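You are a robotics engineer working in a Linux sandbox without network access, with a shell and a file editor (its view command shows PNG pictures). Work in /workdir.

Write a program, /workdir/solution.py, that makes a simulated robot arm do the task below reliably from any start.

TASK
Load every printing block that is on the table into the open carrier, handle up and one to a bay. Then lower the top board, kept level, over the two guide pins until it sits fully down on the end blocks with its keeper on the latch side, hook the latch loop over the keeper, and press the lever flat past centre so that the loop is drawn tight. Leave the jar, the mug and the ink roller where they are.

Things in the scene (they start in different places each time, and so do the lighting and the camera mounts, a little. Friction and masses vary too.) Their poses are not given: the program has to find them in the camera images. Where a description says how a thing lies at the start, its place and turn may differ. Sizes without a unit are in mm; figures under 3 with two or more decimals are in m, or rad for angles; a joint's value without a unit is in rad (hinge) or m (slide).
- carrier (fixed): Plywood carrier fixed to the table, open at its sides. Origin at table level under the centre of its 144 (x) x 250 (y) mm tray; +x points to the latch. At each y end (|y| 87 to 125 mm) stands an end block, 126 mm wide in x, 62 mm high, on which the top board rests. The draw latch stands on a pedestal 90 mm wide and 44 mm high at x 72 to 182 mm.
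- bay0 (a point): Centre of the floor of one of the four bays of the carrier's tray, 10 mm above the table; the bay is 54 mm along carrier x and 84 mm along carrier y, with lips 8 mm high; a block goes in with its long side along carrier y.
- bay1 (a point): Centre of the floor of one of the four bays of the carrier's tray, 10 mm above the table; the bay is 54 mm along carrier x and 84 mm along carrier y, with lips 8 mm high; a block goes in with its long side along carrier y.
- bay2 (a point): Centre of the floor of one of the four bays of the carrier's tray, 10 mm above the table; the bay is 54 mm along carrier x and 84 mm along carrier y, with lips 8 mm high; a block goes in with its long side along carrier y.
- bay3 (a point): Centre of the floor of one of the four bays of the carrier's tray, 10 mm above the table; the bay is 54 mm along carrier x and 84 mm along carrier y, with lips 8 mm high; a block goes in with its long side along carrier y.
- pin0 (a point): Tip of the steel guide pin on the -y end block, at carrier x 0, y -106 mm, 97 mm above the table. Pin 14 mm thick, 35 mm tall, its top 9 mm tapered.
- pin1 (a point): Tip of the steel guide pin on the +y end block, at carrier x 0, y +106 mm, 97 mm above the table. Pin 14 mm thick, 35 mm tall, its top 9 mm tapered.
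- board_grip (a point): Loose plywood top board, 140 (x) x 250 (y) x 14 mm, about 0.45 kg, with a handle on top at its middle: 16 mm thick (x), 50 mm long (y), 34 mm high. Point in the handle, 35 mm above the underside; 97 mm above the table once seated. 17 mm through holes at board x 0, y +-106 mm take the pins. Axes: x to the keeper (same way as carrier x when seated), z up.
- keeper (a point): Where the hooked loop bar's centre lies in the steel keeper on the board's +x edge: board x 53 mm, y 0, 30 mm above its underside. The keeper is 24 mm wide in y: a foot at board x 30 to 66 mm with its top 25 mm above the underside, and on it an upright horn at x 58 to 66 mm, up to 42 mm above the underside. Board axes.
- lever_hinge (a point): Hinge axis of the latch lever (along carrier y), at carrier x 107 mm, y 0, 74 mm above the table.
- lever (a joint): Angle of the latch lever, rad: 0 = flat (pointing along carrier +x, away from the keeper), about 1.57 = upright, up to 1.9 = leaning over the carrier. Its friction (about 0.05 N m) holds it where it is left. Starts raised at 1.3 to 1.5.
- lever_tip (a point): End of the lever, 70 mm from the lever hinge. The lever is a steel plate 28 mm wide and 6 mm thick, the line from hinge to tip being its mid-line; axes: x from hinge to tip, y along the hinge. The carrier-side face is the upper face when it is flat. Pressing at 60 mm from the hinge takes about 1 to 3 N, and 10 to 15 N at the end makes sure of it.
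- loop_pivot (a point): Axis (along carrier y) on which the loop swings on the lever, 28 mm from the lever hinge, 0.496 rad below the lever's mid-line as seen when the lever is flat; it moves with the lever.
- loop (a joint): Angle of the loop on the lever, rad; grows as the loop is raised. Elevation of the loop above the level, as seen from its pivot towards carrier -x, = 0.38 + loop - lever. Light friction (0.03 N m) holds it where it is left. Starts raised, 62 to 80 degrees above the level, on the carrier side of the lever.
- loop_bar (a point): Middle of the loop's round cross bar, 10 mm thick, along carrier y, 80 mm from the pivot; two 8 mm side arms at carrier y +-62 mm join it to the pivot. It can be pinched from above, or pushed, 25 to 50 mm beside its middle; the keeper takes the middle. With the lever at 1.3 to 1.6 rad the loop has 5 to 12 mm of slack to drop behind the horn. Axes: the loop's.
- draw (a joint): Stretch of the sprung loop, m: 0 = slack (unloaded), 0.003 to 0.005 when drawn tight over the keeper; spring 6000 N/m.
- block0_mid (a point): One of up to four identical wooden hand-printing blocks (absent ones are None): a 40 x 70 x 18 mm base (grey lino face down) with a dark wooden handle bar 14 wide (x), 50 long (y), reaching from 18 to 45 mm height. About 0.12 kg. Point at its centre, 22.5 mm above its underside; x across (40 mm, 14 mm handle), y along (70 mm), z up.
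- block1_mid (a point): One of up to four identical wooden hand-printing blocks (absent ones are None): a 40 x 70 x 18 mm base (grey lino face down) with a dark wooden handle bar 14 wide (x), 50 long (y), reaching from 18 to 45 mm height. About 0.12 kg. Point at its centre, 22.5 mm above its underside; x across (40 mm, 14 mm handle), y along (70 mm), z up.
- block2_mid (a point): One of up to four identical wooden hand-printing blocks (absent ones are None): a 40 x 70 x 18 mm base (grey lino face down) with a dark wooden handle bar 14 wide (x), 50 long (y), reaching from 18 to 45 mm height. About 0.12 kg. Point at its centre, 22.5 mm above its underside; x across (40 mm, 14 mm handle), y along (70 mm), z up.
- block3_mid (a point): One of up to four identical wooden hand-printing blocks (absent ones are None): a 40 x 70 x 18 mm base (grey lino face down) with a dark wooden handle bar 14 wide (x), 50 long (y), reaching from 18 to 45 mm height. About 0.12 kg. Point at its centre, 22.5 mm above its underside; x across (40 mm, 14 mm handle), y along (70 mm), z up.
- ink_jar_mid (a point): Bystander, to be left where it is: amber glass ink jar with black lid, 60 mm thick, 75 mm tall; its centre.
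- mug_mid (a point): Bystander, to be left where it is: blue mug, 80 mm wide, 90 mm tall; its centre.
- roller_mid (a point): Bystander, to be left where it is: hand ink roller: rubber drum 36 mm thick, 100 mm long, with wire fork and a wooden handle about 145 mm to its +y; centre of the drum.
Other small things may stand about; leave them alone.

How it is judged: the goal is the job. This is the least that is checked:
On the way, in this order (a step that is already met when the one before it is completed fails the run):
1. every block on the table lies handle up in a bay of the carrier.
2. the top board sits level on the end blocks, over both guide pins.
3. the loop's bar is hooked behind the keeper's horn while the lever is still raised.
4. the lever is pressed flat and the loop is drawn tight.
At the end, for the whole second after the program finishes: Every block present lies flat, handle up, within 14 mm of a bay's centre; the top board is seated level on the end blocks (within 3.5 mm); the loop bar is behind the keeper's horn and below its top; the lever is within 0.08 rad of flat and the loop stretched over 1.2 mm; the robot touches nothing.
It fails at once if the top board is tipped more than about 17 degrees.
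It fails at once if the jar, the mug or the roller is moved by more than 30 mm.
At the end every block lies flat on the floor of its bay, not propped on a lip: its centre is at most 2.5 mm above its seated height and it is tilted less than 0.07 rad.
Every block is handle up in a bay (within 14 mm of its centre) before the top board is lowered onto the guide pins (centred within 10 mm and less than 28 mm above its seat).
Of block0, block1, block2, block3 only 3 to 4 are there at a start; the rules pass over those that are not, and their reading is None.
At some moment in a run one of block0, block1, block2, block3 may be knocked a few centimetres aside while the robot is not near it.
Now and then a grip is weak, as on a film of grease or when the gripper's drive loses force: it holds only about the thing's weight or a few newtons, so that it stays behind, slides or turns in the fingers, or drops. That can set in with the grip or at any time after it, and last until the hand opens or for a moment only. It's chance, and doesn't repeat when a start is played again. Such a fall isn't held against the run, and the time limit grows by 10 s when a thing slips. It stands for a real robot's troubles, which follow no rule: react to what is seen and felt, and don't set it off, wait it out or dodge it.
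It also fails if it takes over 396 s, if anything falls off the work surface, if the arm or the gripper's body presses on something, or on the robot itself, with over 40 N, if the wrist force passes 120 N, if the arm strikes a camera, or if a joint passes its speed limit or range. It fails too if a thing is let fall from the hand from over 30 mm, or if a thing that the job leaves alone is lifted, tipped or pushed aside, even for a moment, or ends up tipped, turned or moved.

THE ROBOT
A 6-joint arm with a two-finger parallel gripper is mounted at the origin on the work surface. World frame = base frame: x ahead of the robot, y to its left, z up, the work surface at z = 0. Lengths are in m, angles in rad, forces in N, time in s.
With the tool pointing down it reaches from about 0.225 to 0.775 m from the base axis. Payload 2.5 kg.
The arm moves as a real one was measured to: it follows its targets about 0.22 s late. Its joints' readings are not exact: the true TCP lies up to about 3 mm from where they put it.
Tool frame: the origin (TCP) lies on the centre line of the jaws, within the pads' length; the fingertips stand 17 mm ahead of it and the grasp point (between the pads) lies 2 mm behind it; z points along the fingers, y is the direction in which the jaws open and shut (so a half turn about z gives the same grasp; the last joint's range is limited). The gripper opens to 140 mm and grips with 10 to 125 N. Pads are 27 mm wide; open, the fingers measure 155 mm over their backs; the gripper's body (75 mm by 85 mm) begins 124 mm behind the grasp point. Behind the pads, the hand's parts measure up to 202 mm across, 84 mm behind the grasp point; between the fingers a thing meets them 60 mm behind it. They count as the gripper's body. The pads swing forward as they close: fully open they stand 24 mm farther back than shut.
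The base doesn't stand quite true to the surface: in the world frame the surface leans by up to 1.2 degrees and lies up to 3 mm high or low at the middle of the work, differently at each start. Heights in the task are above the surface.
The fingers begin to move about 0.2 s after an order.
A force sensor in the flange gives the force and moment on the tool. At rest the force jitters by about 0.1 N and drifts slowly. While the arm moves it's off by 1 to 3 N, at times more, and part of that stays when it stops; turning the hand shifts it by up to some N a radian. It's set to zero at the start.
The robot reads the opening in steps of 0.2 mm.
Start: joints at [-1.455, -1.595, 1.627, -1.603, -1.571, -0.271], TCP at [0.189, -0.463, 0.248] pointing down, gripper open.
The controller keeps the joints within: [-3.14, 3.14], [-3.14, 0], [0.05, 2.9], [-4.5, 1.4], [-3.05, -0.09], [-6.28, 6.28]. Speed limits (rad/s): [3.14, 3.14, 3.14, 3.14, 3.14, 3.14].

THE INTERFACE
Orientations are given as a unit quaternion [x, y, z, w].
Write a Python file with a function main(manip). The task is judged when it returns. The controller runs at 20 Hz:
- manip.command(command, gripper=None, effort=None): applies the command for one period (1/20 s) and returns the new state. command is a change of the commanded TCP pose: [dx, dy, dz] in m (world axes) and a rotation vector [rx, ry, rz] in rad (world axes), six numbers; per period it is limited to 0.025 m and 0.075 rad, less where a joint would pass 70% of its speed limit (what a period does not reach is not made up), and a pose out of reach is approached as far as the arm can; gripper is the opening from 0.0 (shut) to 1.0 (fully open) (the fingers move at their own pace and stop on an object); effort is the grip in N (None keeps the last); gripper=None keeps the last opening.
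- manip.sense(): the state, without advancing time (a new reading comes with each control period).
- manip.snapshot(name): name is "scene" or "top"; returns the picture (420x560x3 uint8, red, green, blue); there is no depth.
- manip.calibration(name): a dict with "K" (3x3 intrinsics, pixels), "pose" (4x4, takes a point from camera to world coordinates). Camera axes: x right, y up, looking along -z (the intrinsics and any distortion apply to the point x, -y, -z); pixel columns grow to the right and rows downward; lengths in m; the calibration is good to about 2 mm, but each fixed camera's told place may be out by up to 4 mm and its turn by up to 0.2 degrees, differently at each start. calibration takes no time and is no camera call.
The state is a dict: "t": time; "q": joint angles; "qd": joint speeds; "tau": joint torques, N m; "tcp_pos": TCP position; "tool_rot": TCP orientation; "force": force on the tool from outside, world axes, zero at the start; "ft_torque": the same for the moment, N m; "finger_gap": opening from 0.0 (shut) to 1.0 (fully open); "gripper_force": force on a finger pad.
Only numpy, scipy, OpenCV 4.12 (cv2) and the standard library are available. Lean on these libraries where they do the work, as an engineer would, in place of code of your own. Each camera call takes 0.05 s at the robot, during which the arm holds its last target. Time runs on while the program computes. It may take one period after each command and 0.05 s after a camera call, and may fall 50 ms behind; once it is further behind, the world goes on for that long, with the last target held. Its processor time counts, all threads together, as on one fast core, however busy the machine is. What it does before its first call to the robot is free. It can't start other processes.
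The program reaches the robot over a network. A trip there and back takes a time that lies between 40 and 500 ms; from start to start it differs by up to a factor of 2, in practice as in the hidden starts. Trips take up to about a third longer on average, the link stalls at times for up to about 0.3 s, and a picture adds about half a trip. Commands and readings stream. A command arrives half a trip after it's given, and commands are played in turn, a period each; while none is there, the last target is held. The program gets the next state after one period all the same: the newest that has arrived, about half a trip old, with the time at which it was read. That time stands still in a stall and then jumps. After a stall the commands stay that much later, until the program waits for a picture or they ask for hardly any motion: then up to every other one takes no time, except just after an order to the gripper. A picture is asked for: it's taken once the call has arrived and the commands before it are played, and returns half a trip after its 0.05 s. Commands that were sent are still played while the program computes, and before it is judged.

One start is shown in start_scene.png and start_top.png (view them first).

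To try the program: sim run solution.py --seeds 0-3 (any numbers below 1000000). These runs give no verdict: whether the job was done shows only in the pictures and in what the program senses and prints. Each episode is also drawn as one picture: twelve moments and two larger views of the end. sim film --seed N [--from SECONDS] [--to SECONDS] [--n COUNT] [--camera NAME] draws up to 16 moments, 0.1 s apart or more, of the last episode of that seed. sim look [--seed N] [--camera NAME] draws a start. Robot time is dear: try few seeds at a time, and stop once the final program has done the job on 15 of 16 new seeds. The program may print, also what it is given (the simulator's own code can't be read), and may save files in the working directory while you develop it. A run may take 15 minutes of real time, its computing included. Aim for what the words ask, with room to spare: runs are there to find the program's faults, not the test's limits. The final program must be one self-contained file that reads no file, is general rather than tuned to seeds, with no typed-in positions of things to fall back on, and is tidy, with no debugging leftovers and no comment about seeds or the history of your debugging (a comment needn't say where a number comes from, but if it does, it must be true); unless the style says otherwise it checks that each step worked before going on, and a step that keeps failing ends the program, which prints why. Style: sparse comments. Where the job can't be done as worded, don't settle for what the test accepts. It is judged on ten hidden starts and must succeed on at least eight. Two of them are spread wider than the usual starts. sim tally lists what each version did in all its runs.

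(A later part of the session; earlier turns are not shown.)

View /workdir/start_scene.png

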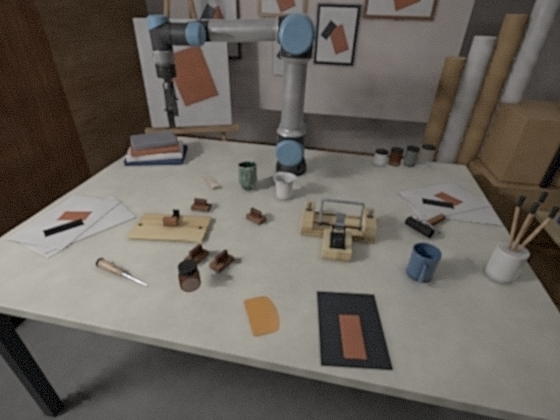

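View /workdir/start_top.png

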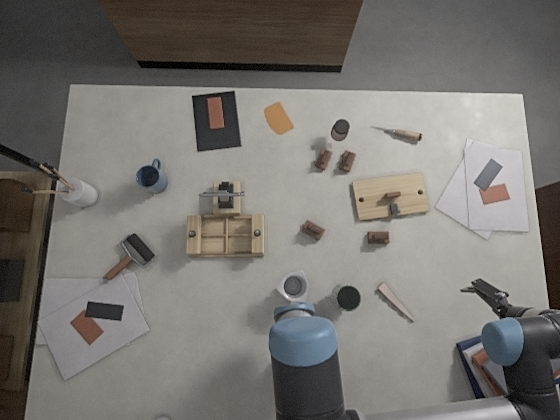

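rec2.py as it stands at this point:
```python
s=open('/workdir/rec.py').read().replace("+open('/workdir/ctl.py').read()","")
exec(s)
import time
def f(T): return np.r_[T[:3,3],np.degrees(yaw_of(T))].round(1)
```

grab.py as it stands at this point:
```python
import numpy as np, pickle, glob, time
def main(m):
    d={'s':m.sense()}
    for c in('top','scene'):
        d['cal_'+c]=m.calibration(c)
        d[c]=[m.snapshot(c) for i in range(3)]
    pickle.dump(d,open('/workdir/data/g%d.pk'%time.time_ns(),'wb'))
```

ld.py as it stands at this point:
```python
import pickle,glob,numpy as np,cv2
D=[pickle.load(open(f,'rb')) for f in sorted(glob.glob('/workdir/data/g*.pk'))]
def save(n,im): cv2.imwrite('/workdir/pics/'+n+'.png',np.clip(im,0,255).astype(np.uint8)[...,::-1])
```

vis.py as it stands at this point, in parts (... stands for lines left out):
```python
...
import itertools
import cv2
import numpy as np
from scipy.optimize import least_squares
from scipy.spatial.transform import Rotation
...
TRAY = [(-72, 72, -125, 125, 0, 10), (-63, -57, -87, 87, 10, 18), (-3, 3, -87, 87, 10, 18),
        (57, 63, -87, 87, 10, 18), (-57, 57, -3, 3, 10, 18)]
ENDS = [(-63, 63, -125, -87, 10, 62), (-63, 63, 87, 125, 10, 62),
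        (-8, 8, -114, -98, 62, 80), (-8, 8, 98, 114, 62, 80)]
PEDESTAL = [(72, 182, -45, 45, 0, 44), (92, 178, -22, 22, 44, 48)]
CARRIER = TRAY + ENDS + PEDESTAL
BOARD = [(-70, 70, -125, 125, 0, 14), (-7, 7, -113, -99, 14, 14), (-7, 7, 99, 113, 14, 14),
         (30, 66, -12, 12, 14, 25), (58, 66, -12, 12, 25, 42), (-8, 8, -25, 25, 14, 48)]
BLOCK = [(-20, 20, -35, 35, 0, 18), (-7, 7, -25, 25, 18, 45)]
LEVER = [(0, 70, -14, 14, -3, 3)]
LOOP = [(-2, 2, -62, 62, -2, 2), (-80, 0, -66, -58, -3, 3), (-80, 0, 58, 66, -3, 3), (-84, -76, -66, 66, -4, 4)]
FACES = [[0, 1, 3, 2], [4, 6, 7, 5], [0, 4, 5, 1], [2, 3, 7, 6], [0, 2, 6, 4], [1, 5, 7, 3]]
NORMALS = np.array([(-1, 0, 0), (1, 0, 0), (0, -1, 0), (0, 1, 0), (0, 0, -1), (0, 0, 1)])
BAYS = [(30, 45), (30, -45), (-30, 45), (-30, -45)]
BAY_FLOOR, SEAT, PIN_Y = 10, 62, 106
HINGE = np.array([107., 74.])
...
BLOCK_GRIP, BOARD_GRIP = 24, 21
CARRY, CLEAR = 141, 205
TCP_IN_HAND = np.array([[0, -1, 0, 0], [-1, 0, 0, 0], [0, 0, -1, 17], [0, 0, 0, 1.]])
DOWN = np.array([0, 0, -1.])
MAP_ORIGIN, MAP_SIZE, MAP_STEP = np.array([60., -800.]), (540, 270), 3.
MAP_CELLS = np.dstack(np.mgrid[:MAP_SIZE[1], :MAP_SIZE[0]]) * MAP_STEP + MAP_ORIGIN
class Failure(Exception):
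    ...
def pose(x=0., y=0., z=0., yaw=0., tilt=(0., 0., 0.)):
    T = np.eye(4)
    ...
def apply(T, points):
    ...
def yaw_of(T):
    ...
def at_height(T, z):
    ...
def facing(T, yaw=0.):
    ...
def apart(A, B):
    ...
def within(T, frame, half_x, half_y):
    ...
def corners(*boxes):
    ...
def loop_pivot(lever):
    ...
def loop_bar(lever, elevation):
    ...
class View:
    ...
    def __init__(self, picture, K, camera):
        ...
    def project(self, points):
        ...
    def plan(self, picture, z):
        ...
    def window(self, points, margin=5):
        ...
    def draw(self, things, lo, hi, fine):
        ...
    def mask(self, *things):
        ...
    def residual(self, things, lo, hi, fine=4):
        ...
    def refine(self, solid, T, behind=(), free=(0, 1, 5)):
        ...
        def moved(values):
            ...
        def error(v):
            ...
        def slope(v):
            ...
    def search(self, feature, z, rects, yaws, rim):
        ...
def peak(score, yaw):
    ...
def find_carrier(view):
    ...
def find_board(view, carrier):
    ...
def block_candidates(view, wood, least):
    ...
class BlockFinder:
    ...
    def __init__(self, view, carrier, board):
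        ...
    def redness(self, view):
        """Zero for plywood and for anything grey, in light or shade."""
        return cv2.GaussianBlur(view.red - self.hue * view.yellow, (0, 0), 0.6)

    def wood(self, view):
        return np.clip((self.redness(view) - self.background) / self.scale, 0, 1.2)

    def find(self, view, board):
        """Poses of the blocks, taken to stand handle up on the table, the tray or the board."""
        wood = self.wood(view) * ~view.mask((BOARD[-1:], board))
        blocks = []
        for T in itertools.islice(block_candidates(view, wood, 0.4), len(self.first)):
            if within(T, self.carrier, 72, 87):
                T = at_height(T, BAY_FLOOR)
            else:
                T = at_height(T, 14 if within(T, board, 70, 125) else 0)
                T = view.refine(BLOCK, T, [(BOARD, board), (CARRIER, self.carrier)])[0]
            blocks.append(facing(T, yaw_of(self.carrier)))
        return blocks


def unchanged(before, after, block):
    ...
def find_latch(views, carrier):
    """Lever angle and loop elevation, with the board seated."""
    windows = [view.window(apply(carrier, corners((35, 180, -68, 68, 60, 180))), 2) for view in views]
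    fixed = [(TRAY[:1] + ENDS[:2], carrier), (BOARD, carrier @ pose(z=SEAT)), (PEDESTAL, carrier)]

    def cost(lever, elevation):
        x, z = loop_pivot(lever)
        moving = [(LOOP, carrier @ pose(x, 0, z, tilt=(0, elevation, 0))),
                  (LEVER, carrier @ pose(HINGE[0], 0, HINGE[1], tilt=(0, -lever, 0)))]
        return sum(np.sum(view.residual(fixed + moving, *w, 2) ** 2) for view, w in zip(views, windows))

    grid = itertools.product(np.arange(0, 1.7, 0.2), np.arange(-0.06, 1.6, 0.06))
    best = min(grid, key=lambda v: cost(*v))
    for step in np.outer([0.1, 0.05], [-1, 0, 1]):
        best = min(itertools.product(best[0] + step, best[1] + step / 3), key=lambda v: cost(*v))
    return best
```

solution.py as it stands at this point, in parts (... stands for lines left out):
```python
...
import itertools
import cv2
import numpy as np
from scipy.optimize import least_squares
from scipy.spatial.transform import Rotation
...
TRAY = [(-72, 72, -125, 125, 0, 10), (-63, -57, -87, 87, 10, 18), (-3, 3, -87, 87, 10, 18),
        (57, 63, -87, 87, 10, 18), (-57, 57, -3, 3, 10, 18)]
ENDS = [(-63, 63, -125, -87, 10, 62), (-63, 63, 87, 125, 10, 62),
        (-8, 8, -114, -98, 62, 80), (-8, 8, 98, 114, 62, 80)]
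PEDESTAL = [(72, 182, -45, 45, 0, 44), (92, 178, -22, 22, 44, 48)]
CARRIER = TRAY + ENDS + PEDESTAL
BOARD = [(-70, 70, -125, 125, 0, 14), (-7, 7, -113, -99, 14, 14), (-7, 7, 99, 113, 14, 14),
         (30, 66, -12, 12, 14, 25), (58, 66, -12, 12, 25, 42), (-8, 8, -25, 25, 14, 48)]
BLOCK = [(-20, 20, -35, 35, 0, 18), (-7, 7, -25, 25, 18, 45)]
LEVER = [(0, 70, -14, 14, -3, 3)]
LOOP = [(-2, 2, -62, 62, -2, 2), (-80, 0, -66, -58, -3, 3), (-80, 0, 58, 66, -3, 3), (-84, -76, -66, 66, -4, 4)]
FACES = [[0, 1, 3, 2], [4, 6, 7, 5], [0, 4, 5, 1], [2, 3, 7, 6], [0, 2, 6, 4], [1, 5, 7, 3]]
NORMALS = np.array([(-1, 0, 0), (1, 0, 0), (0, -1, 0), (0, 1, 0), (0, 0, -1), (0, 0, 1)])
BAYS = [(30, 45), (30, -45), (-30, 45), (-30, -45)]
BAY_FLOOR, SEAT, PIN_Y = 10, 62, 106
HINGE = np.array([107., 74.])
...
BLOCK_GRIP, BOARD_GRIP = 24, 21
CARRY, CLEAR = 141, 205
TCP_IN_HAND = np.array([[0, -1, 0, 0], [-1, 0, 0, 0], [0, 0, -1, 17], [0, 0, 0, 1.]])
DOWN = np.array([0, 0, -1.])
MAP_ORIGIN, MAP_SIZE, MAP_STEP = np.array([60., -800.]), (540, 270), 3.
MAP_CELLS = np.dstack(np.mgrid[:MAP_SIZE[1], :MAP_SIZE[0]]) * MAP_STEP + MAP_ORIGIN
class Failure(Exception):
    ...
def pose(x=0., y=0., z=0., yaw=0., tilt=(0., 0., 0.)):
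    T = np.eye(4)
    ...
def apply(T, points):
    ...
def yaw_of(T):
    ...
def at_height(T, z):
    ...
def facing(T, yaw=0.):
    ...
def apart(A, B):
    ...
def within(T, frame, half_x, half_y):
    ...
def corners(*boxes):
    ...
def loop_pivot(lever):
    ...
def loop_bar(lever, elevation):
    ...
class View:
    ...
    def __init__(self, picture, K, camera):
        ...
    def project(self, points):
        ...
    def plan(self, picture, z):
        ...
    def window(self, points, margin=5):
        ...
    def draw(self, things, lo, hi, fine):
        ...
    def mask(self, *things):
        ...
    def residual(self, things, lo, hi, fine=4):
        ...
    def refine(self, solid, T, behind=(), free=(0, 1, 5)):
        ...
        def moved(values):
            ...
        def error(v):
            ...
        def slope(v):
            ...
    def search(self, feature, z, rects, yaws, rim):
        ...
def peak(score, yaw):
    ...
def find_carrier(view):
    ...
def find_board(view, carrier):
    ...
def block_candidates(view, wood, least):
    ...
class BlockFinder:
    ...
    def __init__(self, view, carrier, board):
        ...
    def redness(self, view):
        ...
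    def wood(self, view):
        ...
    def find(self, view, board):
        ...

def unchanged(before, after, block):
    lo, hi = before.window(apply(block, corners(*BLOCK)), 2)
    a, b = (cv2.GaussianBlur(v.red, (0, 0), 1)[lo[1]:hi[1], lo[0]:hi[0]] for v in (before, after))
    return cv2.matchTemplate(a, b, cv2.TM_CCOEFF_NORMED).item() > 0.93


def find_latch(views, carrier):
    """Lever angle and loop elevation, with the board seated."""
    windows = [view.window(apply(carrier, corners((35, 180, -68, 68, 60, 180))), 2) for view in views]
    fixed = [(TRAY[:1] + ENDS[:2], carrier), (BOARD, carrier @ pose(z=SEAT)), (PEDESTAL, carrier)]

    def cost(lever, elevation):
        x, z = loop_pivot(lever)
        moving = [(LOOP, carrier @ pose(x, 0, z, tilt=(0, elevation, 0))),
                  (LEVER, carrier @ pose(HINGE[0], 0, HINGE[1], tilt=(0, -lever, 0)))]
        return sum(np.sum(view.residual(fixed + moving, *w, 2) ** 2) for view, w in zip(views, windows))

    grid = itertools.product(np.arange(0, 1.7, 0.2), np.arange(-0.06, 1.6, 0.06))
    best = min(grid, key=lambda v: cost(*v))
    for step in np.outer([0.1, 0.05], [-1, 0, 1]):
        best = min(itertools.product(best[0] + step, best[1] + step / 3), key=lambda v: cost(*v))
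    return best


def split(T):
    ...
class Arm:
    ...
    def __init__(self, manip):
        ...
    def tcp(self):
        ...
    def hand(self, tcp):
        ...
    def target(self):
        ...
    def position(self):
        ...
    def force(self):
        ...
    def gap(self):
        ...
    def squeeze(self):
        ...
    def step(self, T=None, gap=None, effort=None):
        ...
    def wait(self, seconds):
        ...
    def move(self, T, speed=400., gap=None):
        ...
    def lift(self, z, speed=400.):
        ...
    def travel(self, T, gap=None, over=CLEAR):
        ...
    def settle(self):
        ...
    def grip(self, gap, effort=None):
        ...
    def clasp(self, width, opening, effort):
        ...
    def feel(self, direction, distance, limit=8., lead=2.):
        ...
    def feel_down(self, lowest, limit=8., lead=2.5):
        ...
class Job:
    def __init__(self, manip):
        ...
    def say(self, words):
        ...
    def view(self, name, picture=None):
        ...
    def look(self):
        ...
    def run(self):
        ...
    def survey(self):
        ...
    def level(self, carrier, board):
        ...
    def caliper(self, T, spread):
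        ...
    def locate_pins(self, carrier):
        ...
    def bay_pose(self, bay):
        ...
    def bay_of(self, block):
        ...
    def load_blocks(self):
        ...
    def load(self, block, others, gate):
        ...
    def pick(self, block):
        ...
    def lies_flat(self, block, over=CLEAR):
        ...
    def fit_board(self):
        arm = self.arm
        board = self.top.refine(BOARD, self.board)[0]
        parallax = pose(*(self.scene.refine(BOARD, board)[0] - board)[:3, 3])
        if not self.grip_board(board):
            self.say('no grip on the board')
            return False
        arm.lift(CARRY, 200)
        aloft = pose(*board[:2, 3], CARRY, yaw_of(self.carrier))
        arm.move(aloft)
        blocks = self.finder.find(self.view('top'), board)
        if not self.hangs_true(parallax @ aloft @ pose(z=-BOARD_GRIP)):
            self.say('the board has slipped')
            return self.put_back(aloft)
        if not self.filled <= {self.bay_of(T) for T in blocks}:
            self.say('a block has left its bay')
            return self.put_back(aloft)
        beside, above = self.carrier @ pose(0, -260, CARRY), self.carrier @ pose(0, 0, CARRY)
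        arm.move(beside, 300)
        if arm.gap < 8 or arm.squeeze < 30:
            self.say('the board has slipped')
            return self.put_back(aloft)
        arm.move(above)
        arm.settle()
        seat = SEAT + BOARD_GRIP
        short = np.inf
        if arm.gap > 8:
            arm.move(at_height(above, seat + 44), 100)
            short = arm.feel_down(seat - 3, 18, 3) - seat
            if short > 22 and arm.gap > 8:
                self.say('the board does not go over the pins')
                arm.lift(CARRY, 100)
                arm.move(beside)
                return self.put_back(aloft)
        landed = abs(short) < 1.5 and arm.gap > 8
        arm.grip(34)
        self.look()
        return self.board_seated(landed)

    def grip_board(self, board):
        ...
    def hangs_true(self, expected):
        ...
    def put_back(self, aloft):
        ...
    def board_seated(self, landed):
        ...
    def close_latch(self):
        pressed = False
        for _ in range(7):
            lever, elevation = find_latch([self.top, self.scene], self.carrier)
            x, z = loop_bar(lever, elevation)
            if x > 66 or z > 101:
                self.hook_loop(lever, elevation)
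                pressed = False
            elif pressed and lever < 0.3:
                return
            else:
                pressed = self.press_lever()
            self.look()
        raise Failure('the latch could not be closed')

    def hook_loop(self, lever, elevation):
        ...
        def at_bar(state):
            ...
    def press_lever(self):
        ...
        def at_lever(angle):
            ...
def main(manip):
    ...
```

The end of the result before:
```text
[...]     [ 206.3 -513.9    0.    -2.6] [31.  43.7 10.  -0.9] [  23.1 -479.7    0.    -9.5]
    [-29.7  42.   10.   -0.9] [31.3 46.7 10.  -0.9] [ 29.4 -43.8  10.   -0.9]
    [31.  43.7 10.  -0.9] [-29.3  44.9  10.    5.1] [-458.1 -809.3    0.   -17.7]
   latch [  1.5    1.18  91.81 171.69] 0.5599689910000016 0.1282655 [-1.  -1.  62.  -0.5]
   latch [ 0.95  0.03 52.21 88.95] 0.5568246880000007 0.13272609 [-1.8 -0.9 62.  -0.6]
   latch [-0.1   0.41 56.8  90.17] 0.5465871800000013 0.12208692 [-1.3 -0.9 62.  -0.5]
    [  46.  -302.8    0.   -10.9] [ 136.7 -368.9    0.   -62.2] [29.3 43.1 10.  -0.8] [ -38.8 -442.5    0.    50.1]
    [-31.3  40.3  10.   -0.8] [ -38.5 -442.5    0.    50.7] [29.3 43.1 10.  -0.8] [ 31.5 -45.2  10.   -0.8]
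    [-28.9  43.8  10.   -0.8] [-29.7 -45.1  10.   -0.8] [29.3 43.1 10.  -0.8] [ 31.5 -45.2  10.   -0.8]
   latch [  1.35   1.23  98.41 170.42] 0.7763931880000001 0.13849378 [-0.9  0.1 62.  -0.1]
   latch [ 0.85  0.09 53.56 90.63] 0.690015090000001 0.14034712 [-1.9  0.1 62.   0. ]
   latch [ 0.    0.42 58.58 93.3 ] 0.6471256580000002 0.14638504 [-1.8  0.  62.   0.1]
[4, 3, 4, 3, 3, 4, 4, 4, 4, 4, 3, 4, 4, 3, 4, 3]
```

```bash
cd /workdir; cat > t7.py <<'E'
from rec2 import *
ims=[]
for n in (22563516,22840197,22849911,22823849):
    r=load(n);C=r['carrier']
    s=view(r,1);Cs=s.refine(CARRIER,C)[0];r['shift']['scene']=pose(*(C-Cs)[:3,3]);N=len(r['pics'])
    for w in (.3,.6,1.5):
      out=[]
      for a in (N-7,N-4,N-2):
        V=[view(r,a),view(r,a+1)]
        for v in V:v.channels[...,2]*=w/.15
        out.append(np.array(find_latch(V,C)))
      print(n,w,*out)
    if n in(22840197,22849911):
      lever,e=out[0];x,z=loop_pivot(lever)
      th=[(TRAY[:1]+ENDS[:2],C),(BOARD,C@pose(z=62)),(PEDESTAL,C),(LOOP, C @ pose(x, 0, z, tilt=(0, e, 0))),(LEVER, C @ pose(HINGE[0], 0, HINGE[1], tilt=(0, -lever, 0)))]
      ims+=[crop(r,k,apply(C,[80,0,100]),35,6,t) for k in (N-7,N-6) for t in (None,th)]
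sheet(ims,4)
E
OMP_NUM_THREADS=1 OPENBLAS_NUM_THREADS=1 python3 t7.py
```

View /workdir/pics/z.png

```text
22563516 0.3 [1.45 1.12] [0.9  0.05] [-0.05  0.4 ]
22563516 0.6 [1.45 1.11] [0.9 0. ] [-0.05  0.3 ]
22563516 1.5 [1.4  1.09] [ 0.85 -0.02] [-0.05  0.29]
22840197 0.3 [1.45 0.6 ] [0.95 0.02] [-0.05  0.41]
22840197 0.6 [1.4 0.6] [0.95 0.02] [-0.05  0.34]
22840197 1.5 [1.35 1.34] [0.85 0.04] [-0.05  0.34]
22849911 0.3 [1.5  1.14] [0.95 0.03] [-0.1   0.38]
22849911 0.6 [1.45 1.13] [ 0.95 -0.02] [-0.1   0.33]
22849911 1.5 [1.4 1.1] [ 0.95 -0.04] [-0.1   0.33]
22823849 0.3 [1.35 1.23] [0.85 0.09] [0.   0.42]
22823849 0.6 [1.25 1.22] [0.85 0.08] [0.1  0.39]
22823849 1.5 [1.25 1.2 ] [0.8  0.01] [0.1  0.39]
```

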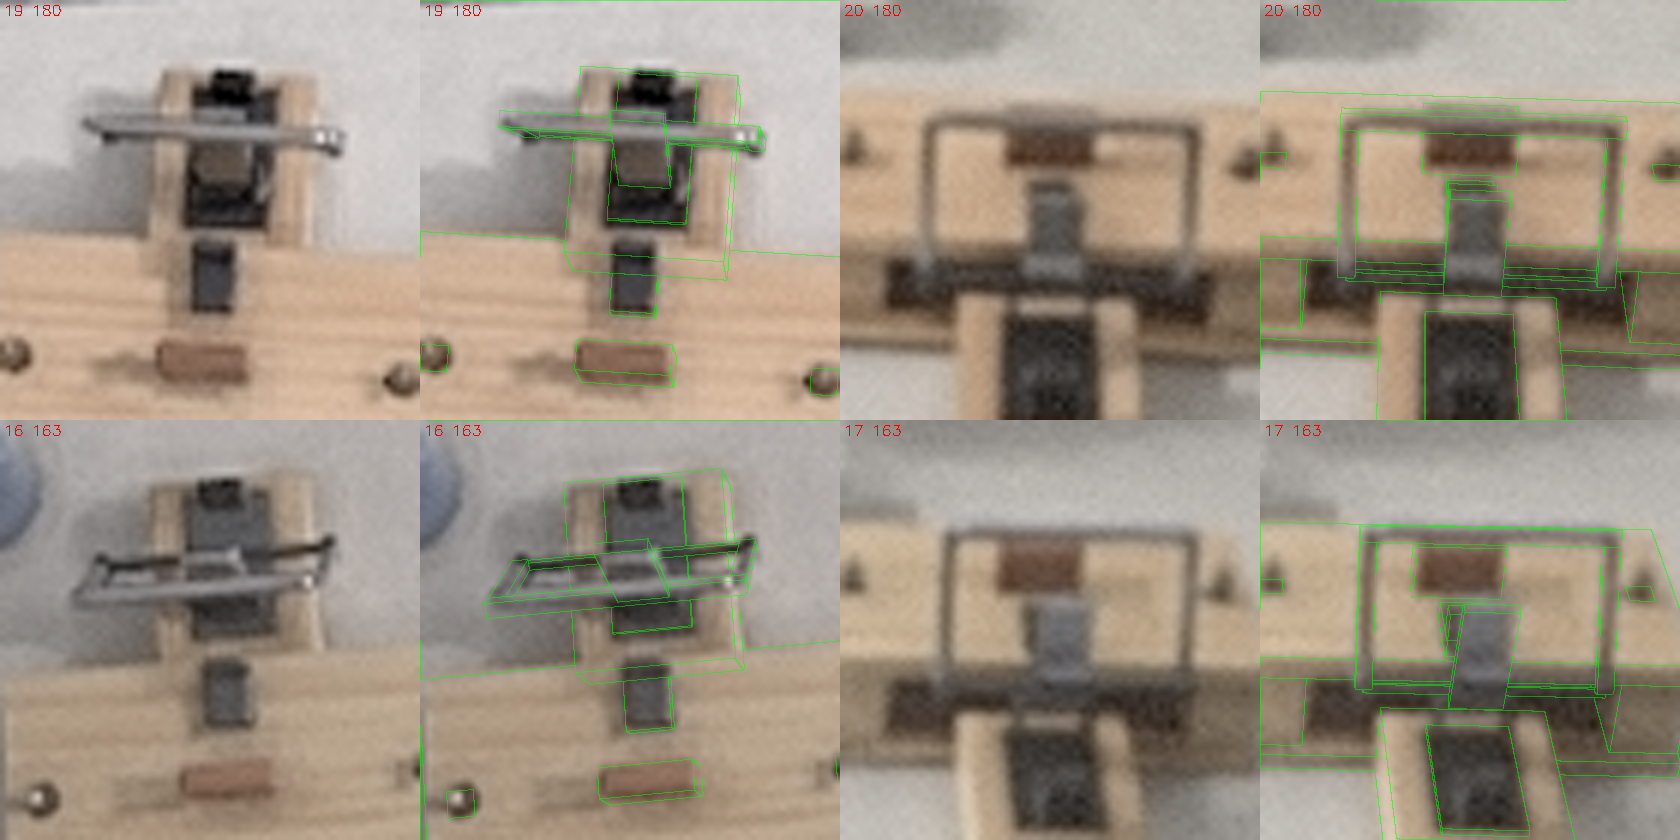

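```bash
cd /workdir; python3 - <<'E'
s=open('vis.py').read()
s=s.replace("fixed = [(TRAY[:1] + ENDS[:2], carrier), (BOARD, carrier @ pose(z=SEAT)), (PEDESTAL, carrier)]","fixed = [(TRAY[:1] + ENDS[:2] + PEDESTAL, carrier), (BOARD, carrier @ pose(z=SEAT))]")
s=s.replace('''        wood = self.wood(view) * ~view.mask((BOARD[-1:], board))
''','''        wood = self.wood(view) * (view.mask((CARRIER, self.carrier)) if board is None else ~view.mask((BOARD[-1:], board)))
''').replace("def find(self, view, board):","def find(self, view, board=None):")
s=s.replace('''            else:
                T = at_height(T, 14''','''            elif board is not None:
                T = at_height(T, 14''').replace('''on the table, the tray or the board."""''','''; with no board given, only those on the carrier."""''').replace("handle up ;","handle up;")
open('vis.py','w').write(s)
s=open('ctl.py').read()
s=s.replace("self.finder.find(self.view('top'), board)","self.finder.find(self.view('top'))")
open('ctl.py','w').write(s)
E
sed -i 's/(.3,.6,1.5)/(.15,.3,.6)/' t7.py;OMP_NUM_THREADS=1 OPENBLAS_NUM_THREADS=1 python3 t7.py
```

```text
22563516 0.15 [1.45 1.12] [0.9  0.07] [-0.1   0.41]
22563516 0.3 [1.45 1.12] [0.9  0.04] [-0.05  0.38]
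22563516 0.6 [1.45 1.11] [0.85 0.01] [-0.05  0.32]
22840197 0.15 [1.4  1.32] [0.9  0.09] [-0.1   0.39]
22840197 0.3 [1.4  1.32] [0.9  0.06] [-0.1   0.39]
22840197 0.6 [1.4  1.32] [0.85 0.06] [-0.05  0.34]
22849911 0.15 [1.5  1.18] [0.9  0.08] [-0.1   0.41]
22849911 0.3 [1.5  1.14] [0.95 0.03] [-0.1   0.41]
22849911 0.6 [1.45 1.13] [0.95 0.03] [-0.1   0.33]
22823849 0.15 [1.35 1.23] [0.8  0.14] [0.   0.39]
22823849 0.3 [1.35 1.23] [0.85 0.1 ] [0.  0.4]
22823849 0.6 [1.25 1.22] [0.85 0.08] [0.  0.4]
```

```bash
cd /workdir; python3 - <<'E'
s=open('vis.py').read()
s=s.replace('''def find_latch(views, carrier):
    """Lever angle and loop elevation, with the board seated."""''','''def find_latch(views, carrier, untouched):
    """Lever angle and loop elevation, with the board seated. An untouched latch has both raised."""''')
s=s.replace("np.arange(0, 1.7, 0.2), np.arange(-0.06, 1.6, 0.06))","np.arange(1.2 if untouched else 0, 1.7, 0.2), np.arange(1.02 if untouched else -0.06, 1.6, 0.06))")
open('vis.py','w').write(s)
s=open('ctl.py').read()
s=s.replace("for _ in range(7):","for attempt in range(7):").replace("self.scene], self.carrier)","self.scene], self.carrier, attempt == 0)")
open('ctl.py','w').write(s)
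E
cat vis.py ctl.py > solution.py; cat solution.py wrap.py > dev.py;  sim run dev.py --seeds 100-103
```

```text
seed 100: stopped at 103.71 s: the force at the wrist passed 120 N (103.71 s, 2.48 s of it while the program computed)
  peaks (forces smoothed over 0.04 s; joint_speed as a share of its limit): {'wrist_N': 125.06, 'joint_speed': 0.46}
  printed:
     58.7 s: 2 blocks to load
       [63] find [[-78.2, -355.6, 0.1], [76.7, -209.3, 0.0]]
       [88] feel_down 34.1 gap 12.9
       [92] find [[-78.1, -355.5, 0.1], [-323.4, -839.6, -1.5]]
seed 101: ran (205.58 s, 4.49 s of it while the program computed)
  peaks (forces smoothed over 0.04 s; joint_speed as a share of its limit): {'wrist_N': 42.54, 'joint_speed': 0.52}
  printed:
     54.0 s: 3 blocks to load
       [58] find [[139.0, -471.5, 0.8], [14.0, -357.9, -0.3], [-86.5, -528.8, -1.5]]
       [74] feel_down 34.2 gap 13.0
       [79] find [[140.0, -471.7, 0.8], [29.3, 43.7, 0.1], [-86.5, -528.9, -1.5]]
       [103] feel_down 34.0 gap 13.0
       [107] find [[140.2, -471.5, 0.8], [29.3, 43.7, 0.1], [31.5, -43.4, 0.1]]
       [124] feel_down 34.0 gap 13.0
       [128] find [[32.3, 43.6, 0.1], [-30.9, 40.4, 0.1], [31.5, -43.4, 0.1]]
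    128.3 s: the blocks are loaded
       [144] find [[29.3, 43.7, 0.1], [-30.9, 40.4, 0.2], [31.5, -43.4, 0.1]]
       hang [ 0.177  4.07  -1.103 -0.    -0.016  0.001  0.   ]
       [161] feel_down 83.2 gap 13.5
    165.6 s: the board is seated
       [166] find_latch [  1.4     1.337 105.757 173.82 ]
       [186] find_latch [ 0.9    0.06  52.89  89.804]
       [199] feel_down 76.8 gap 0.0
       [202] find_latch [-0.15   0.41  55.988 89.033]
    202.3 s: the latch is closed
    /workdir/data/r23985720.pk
seed 102: stopped at 110.14 s: the force at the wrist passed 120 N (110.14 s, 2.48 s of it while the program computed)
  peaks (forces smoothed over 0.04 s; joint_speed as a share of its limit): {'wrist_N': 123.52, 'joint_speed': 0.54}
  printed:
     60.4 s: 3 blocks to load
       [65] find [[334.3, -317.3, 0.1], [-9.0, -547.7, 0.2], [108.2, -214.1, -1.3]]
       [93] feel_down 34.0 gap 13.0
       [97] find [[334.4, -317.2, 0.1], [-9.2, -547.5, 0.2], [-232.8, -980.2, -1.6]]
seed 103: ran (296.28 s, 5.67 s of it while the program computed)
  peaks (forces smoothed over 0.04 s; joint_speed as a share of its limit): {'wrist_N': 49.99, 'joint_speed': 0.54}
  printed:
     64.8 s: 4 blocks to load
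       [69] find [[-58.9, -394.1, -0.9], [41.2, -425.8, 0.4], [220.4, -397.1, 0.4], [-80.6, -533.7, -0.8]]
     80.5 s: a block fell from the hand
       [83] find [[-60.5, -392.0, -0.9], [40.9, -425.4, 0.3], [-80.6, -534.0, -0.8], [220.3, -396.9, 0.4]]
       [102] feel_down 34.1 gap 13.0
       [106] find [[30.4, 43.0, 0.0], [41.4, -425.8, 0.4], [-80.9, -533.9, -0.8], [220.4, -397.0, 0.4]]
    126.1 s: a block fell from the hand
       [129] find [[41.5, -424.8, 0.4], [30.4, 43.0, -0.1], [-80.8, -534.0, -0.8], [220.6, -397.1, 0.4]]
       [157] feel_down 34.0 gap 12.9
       [161] find [[30.4, 43.0, 0.0], [220.4, -397.0, 0.4], [-80.7, -533.9, -0.8], [31.2, -45.3, 0.0]]
       [180] feel_down 34.1 gap 13.0
       [184] find [[220.6, -397.1, 0.4], [30.4, 43.0, 0.0], [-30.3, 43.7, 0.0], [30.7, -48.3, 0.0]]
       [203] feel_down 33.7 gap 13.0
       [208] find [[30.4, 43.0, 0.0], [-30.0, -47.5, -0.1], [-30.3, 43.7, 0.0], [30.7, -48.3, 0.0]]
    207.9 s: the blocks are loaded
       [225] find [[30.4, 43.0, 0.0], [-30.0, -47.5, -0.1], [-30.3, 43.7, 0.0], [31.2, -45.3, 0.0]]
       hang [ 0.898  5.497 -2.529  0.     0.007 -0.001  0.   ]
       [247] feel_down 83.2 gap 13.5
    251.0 s: the board is seated
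       [251] find_latch [  1.4     1.14   90.91  168.693]
       [274] find_latch [ 0.95   0.043 52.239 89.745]
       [289] feel_down 77.0 gap 0.0
       [292] find_latch [-0.1    0.393 56.282 88.944]
    292.3 s: the latch is closed
    /workdir/data/r24091531.pk
seed 100 drawn, picture: /workdir/pics/film_29_100.png
seed 101 drawn, picture: /workdir/pics/film_29_101.png
seed 102 drawn, picture: /workdir/pics/film_29_102.png
seed 103 drawn, picture: /workdir/pics/film_29_103.png
4 run
```

View /workdir/pics/film_29_100.png

```bash
cd /workdir; sed -i 's/range(3)/range(1)/' grab.py; sim run grab.py --seeds 100,102,104-133 | grep -c ran; cat > t8.py <<'E'
from rec2 import *
from ld import D
ims=[]
for i,d in enumerate(D):
    cam=d['cal_top']['pose'].copy();cam[:3,3]*=1000
    v=View(d['top'][0],d['cal_top']['K'],cam);C=find_carrier(v);B=find_board(v,C)
    wood=v.darkwood*~v.mask((CARRIER,C),(BOARD,B));o=[]
    sc,_=v.search(wood, 22, [((-21, 21, -36, 36), 1)], np.radians(np.arange(0, 180, 6)), 9)
    for T in block_candidates(v,wood,.5):
        s=sc[tuple(((T[:2,3]-MAP_ORIGIN)/3).round().astype(int))]
        T=v.refine(BLOCK,T,[(BOARD,B)])[0];m=v.mask((BLOCK,T));o.append('%.2f/%.2f/%.2f'%(s,wood[m].mean(),np.median(v.channels[m,0])))
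    F=BlockFinder(v,C,B)
    print(i,len(F.first),f(C)[[0,1,3]],f(B)[[0,1,3]],*o[:7])
    if i>=16:
        im=d['top'][0].copy()
        for T in F.first: cv2.circle(im,tuple(v.project(apply(T,[0,0,20])).astype(int).tolist()),3,(0,255,0),-1)
        ims.append(im[110:310,130:510])
sheet(ims,5)
E
OMP_NUM_THREADS=1 OPENBLAS_NUM_THREADS=1 python3 t8.py
```

View /workdir/pics/z.png

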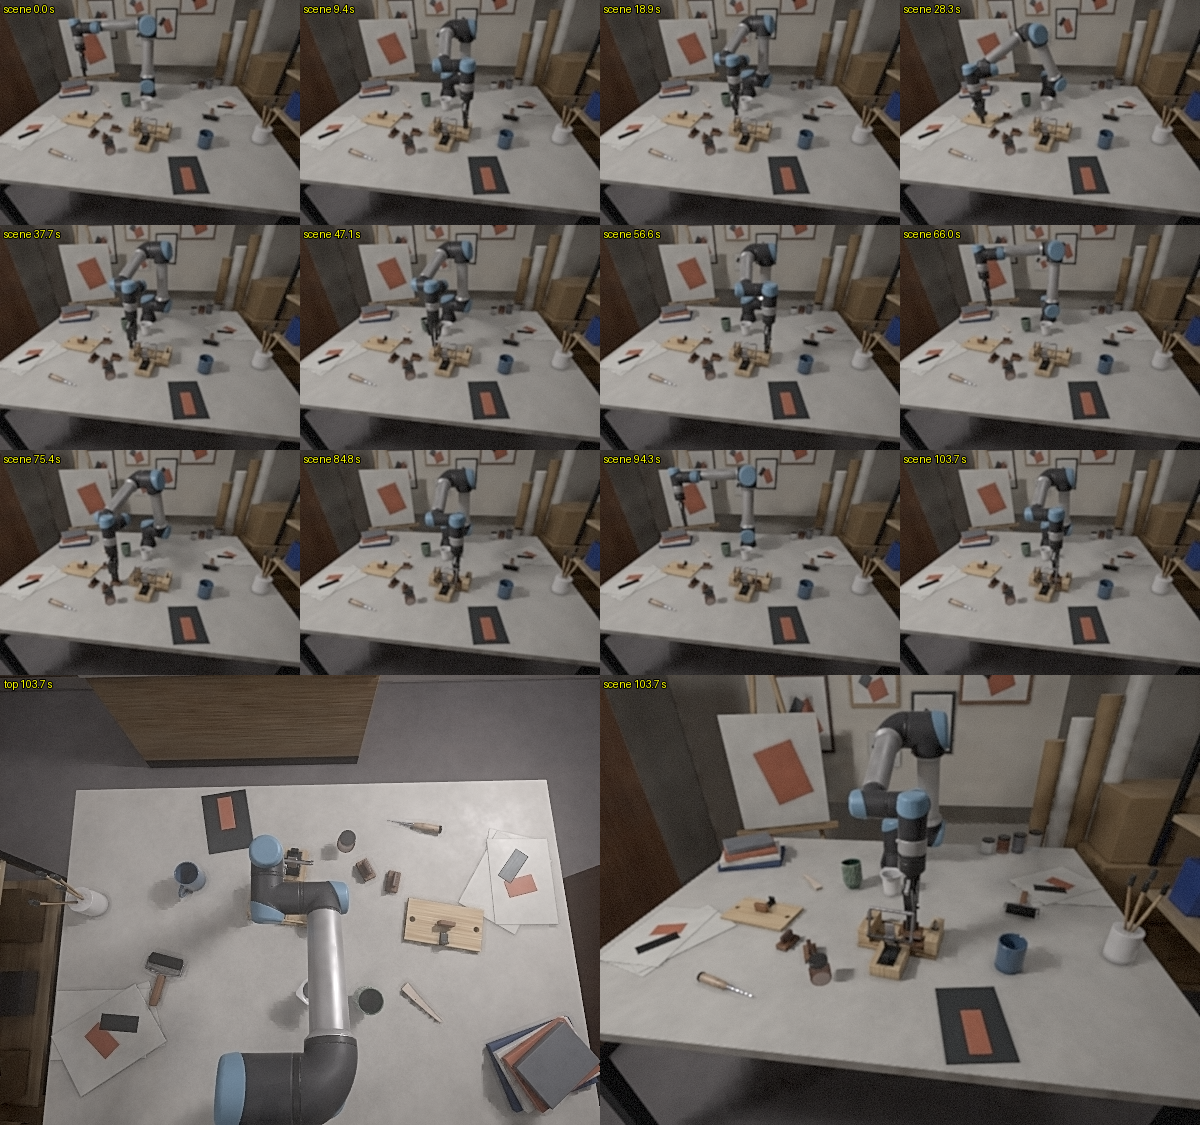

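```text
32
0 4 [536.3 258.2  -6.7] [ 475.4 -272.5 -172.1] 0.89/0.95/0.15 0.88/0.97/0.16 0.87/0.91/0.16 0.79/0.96/0.16 0.73/0.75/0.18 0.65/0.79/0.27 0.64/0.78/0.28
1 3 [460.8 286.5  11.3] [ 456.  -380.7  168.4] 0.87/0.89/0.13 0.87/0.89/0.14 0.87/0.90/0.14 0.65/0.80/0.32 0.63/0.80/0.33 0.63/0.67/0.17 0.50/0.66/0.16
2 4 [459.  181.5 -10.4] [ 492.5 -488.3 -175.8] 0.87/0.96/0.13 0.87/0.96/0.13 0.87/0.96/0.16 0.85/0.96/0.14 0.75/0.75/0.19 0.68/0.76/0.17 0.67/0.84/0.31
3 3 [430.8 203.8   1.8] [ 466.6 -477.6  170.1] 0.88/0.91/0.14 0.87/0.94/0.14 0.85/0.92/0.13 0.67/0.72/0.15 0.65/0.79/0.29 0.62/0.77/0.29 0.52/0.68/0.13
4 3 [471.2 295.9  -5.9] [ 480.9 -445.  -167.2] 0.89/0.93/0.15 0.86/0.92/0.13 0.86/0.91/0.14 0.69/0.68/0.13 0.65/0.80/0.35 0.63/0.80/0.39 0.59/0.69/0.13
5 4 [487.4 200.2 -10.9] [ 489.9 -415.1 -178.5] 0.89/0.96/0.14 0.87/0.96/0.15 0.85/0.95/0.14 0.85/0.94/0.13 0.65/0.78/0.26 0.64/0.84/0.29 0.64/0.70/0.16
6 4 [496.6 189.4   2.5] [ 527.9 -411.2  177. ] 0.89/0.90/0.13 0.89/0.91/0.15 0.88/0.88/0.14 0.87/0.92/0.12 0.67/0.83/0.32 0.64/0.78/0.33 0.63/0.68/0.12
7 4 [490.  280.1  -3. ] [ 563.1 -429.4  170.7] 0.88/0.88/0.10 0.87/0.90/0.09 0.87/0.89/0.11 0.84/0.89/0.11 0.73/0.80/0.16 0.68/0.79/0.16 0.65/0.84/0.32
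8 4 [439.9 214.8   7.1] [ 444.6 -466.7  179.8] 0.88/0.94/0.15 0.87/0.98/0.14 0.86/0.92/0.13 0.83/0.96/0.14 0.71/0.72/0.15 0.67/0.81/0.27 0.66/0.80/0.29
9 4 [472.1 178.7  -8.3] [ 456.3 -441.5  169.1] 0.89/0.90/0.14 0.88/0.91/0.15 0.86/0.90/0.15 0.81/0.91/0.13 0.65/0.66/0.12 0.63/0.77/0.24 0.63/0.81/0.23
10 3 [430.7 249.6   6.3] [ 568.6 -383.4 -174.1] 0.86/0.91/0.12 0.85/0.93/0.14 0.84/0.93/0.14 0.69/0.75/0.15 0.66/0.81/0.27 0.65/0.83/0.30 0.59/0.74/0.15
11 4 [437.6 267.4 -11.8] [ 438.7 -440.3 -176.5] 0.87/0.96/0.15 0.86/0.94/0.14 0.85/0.98/0.17 0.83/0.95/0.15 0.68/0.75/0.17 0.65/0.82/0.24 0.65/0.81/0.22
12 4 [422.5 279.1  -7.8] [ 484.9 -446.  -170.6] 0.89/0.95/0.13 0.88/0.91/0.15 0.88/0.91/0.18 0.87/0.90/0.15 0.62/0.77/0.31 0.60/0.73/0.34 0.58/0.61/0.18
13 3 [486.  220.3  -6. ] [ 492.8 -407.9 -167.1] 0.89/0.85/0.11 0.87/0.88/0.12 0.85/0.87/0.12 0.67/0.82/0.21 0.64/0.80/0.19 0.61/0.64/0.11
14 4 [522.3 135.4 -11.3] [ 464.4 -453.1 -168.1] 0.88/0.91/0.13 0.87/0.90/0.15 0.86/0.91/0.13 0.83/0.90/0.13 0.65/0.80/0.24 0.65/0.80/0.27 0.62/0.68/0.11
15 3 [423.8 308.7 -11.7] [ 539.2 -458.1 -167.4] 0.88/0.87/0.10 0.86/0.88/0.10 0.86/0.92/0.09 0.64/0.67/0.11 0.63/0.77/0.29 0.62/0.76/0.32 0.51/0.65/0.11
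16 2 [537.3  85.3  -8.9] [ 452.5 -427.8  169.1] 0.84/0.85/0.09 0.80/0.84/0.10 0.69/0.66/0.08 0.65/0.78/0.27 0.64/0.67/0.12 0.63/0.76/0.29 0.61/0.58/0.07
17 3 [410.5 281.7  -5.1] [ 547.3 -240.1  173.5] 0.86/0.93/0.12 0.86/0.88/0.13 0.85/0.90/0.12 0.67/0.82/0.25 0.65/0.81/0.27 0.63/0.68/0.14 0.53/0.67/0.14
18 4 [487.2 173.6   0. ] [ 576.7 -360.5  174.6] 0.89/0.94/0.15 0.89/0.93/0.14 0.88/0.94/0.14 0.85/0.94/0.14 0.66/0.80/0.25 0.65/0.80/0.26 0.63/0.69/0.15
19 4 [414.5 307.4  -9.5] [ 581.9 -245.9 -171.3] 0.89/0.91/0.15 0.88/0.93/0.15 0.87/0.94/0.15 0.87/0.91/0.14 0.71/0.78/0.17 0.68/0.82/0.29 0.66/0.82/0.27
20 4 [493.3 248.2  -3. ] [ 504.7 -450.4 -178.2] 0.87/0.94/0.15 0.85/0.95/0.14 0.84/0.91/0.13 0.78/0.93/0.14 0.70/0.74/0.17 0.68/0.82/0.31 0.65/0.78/0.32
21 4 [480.2 271.   -1. ] [ 477.4 -419.4  168.2] 0.89/0.94/0.15 0.88/0.92/0.14 0.87/0.92/0.15 0.86/0.90/0.15 0.67/0.70/0.12 0.63/0.81/0.33 0.62/0.78/0.33
22 4 [525.8 188.2  -1.8] [ 558.5 -377.7  176.8] 0.87/0.92/0.12 0.86/0.90/0.12 0.86/0.93/0.13 0.86/0.92/0.12 0.65/0.80/0.27 0.64/0.78/0.25 0.61/0.67/0.12
23 4 [385.3 308.9  -4.4] [ 552.9 -315.4 -166.6] 0.88/0.92/0.12 0.88/0.94/0.13 0.87/0.91/0.11 0.80/0.93/0.13 0.64/0.79/0.20 0.64/0.79/0.22 0.62/0.65/0.11
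24 3 [499.9 215.5   0.4] [ 498.6 -385.9  178.9] 0.88/0.92/0.14 0.85/0.89/0.14 0.85/0.96/0.14 0.66/0.80/0.26 0.63/0.68/0.13 0.63/0.79/0.28 0.53/0.68/0.12
25 4 [426.  273.8  -3.7] [ 391.1 -371.5 -172.7] 0.89/0.94/0.16 0.87/0.96/0.17 0.86/0.95/0.16 0.80/0.97/0.14 0.67/0.71/0.17 0.67/0.80/0.25 0.63/0.80/0.29
26 4 [470.3 228.8 -11.8] [ 530.4 -461.8 -174. ] 0.88/0.96/0.17 0.88/0.96/0.17 0.87/0.95/0.15 0.87/0.92/0.17 0.69/0.72/0.17 0.66/0.79/0.27 0.62/0.80/0.30
27 3 [430.  247.3   2.2] [ 526.4 -360.3 -174.6] 0.89/0.92/0.11 0.86/0.91/0.13 0.86/0.91/0.12 0.65/0.68/0.14 0.63/0.76/0.28 0.62/0.76/0.26 0.51/0.68/0.15
28 4 [409.7 240.8  -4. ] [ 497.6 -449.9 -172.8] 0.89/0.91/0.13 0.88/0.89/0.15 0.86/0.91/0.15 0.85/0.89/0.17 0.67/0.71/0.13 0.64/0.77/0.30 0.61/0.81/0.36
29 1 [482.7 313.5  11.4] [ 386.3 -269.2 -179.5] 0.88/0.90/0.11 0.67/0.63/0.09 0.64/0.79/0.27 0.64/0.77/0.28 0.63/0.67/0.12 0.52/0.44/0.09 0.51/0.67/0.11
30 3 [556.4 170.2   7.9] [ 559.3 -422.   178.8] 0.87/0.94/0.15 0.87/0.94/0.14 0.86/0.96/0.16 0.71/0.75/0.16 0.66/0.81/0.26 0.66/0.84/0.27 0.62/0.75/0.15
31 3 [488.1 253.5  -3.9] [ 518.4 -250.8 -178.7] 0.89/0.91/0.14 0.88/0.96/0.15 0.82/0.97/0.15 0.69/0.72/0.16 0.68/0.82/0.33 0.65/0.79/0.34 0.60/0.72/0.16
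32 3 [411.3 254.4  -7. ] [ 403.5 -420.2 -170.1] 0.86/0.98/0.17 0.86/0.96/0.16 0.81/0.97/0.15 0.72/0.77/0.18 0.65/0.80/0.28 0.64/0.77/0.29 0.62/0.77/0.17
33 3 [489.5 141.3  -8.8] [ 530.2 -467.8 -167.5] 0.89/0.94/0.14 0.85/0.96/0.16 0.85/0.95/0.14 0.68/0.80/0.29 0.66/0.79/0.30 0.64/0.66/0.13 0.54/0.67/0.14
34 4 [526.6 168.5   4.1] [ 474.  -412.5 -175.9] 0.89/0.91/0.13 0.88/0.91/0.15 0.88/0.92/0.13 0.85/0.92/0.13 0.65/0.82/0.29 0.65/0.81/0.30 0.62/0.69/0.14
35 3 [470.1 236.2   1.9] [ 411.2 -412.9  168.1] 0.88/0.93/0.12 0.87/0.90/0.11 0.87/0.88/0.10 0.66/0.81/0.25 0.65/0.79/0.26 0.64/0.70/0.13 0.54/0.68/0.12
36 1 [571.3 165.8  -7.1] [ 440.4 -360.1 -169. ] 0.85/0.83/0.09 0.76/0.75/0.08 0.65/0.80/0.28 0.64/0.59/0.06 0.63/0.78/0.31 0.62/0.67/0.13
37 3 [567.4 167.8  -7.6] [ 542.  -390.  -169.7] 0.89/0.94/0.13 0.88/0.96/0.13 0.87/0.90/0.15 0.65/0.69/0.14 0.64/0.78/0.31 0.62/0.76/0.35 0.52/0.67/0.13
38 4 [569.5  45.9   6.7] [ 513.1 -391.1 -177.9] 0.89/0.94/0.16 0.87/0.96/0.16 0.87/0.92/0.15 0.86/0.93/0.16 0.73/0.78/0.15 0.68/0.86/0.24 0.67/0.75/0.15
39 3 [395.5 248.8   5.9] [ 463.2 -486.   175.1] 0.88/0.91/0.12 0.87/0.88/0.10 0.87/0.92/0.10 0.73/0.76/0.10 0.66/0.68/0.14 0.65/0.81/0.26 0.65/0.80/0.27
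40 4 [381.5 316.7   6.5] [ 447.9 -466.1  171.9] 0.88/0.96/0.16 0.87/0.98/0.16 0.85/0.95/0.15 0.85/0.92/0.13 0.65/0.82/0.33 0.63/0.92/0.24 0.55/0.97/0.28
41 3 [506.1 271.4   1.1] [ 529.9 -464.1  176.7] 0.86/0.87/0.09 0.85/0.88/0.10 0.84/0.88/0.10 0.63/0.67/0.13 0.62/0.76/0.30 0.61/0.77/0.32
42 3 [416.2 215.3   2.2] [ 451.  -334.1 -170.3] 0.88/0.92/0.16 0.87/0.91/0.15 0.86/0.93/0.13 0.71/0.73/0.17 0.66/0.82/0.29 0.64/0.83/0.31 0.60/0.71/0.16
43 4 [409.  219.4  10.6] [ 488.  -448.   174.7] 0.88/0.95/0.15 0.88/0.95/0.15 0.87/0.94/0.15 0.74/0.80/0.17 0.66/0.82/0.29 0.66/0.82/0.25 0.65/0.79/0.17
44 3 [466.2 248.9  -2.6] [ 450.3 -376.5  167.2] 0.87/0.93/0.15 0.87/0.95/0.15 0.86/0.94/0.16 0.68/0.74/0.17 0.66/0.79/0.29 0.64/0.76/0.32 0.55/0.72/0.16
45 3 [403.7 316.1  -8.8] [ 532.4 -408.7 -169.9] 0.88/0.98/0.14 0.87/0.92/0.14 0.82/0.95/0.15 0.67/0.69/0.15 0.66/0.79/0.23 0.65/0.78/0.25 0.56/0.67/0.14
Traceback (most recent call last):
  File "/workdir/t8.py", line 7, in <module>
    wood=v.darkwood*~v.mask((CARRIER,C),(BOARD,B));o=[]
                     ~~~~~~^^^^^^^^^^^^^^^^^^^^^^^
  File "<string>", line 137, in mask
  File "<string>", line 128, in draw
  File "<string>", line 56, in apply
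TypeError: 'NoneType' object is not subscriptable
```

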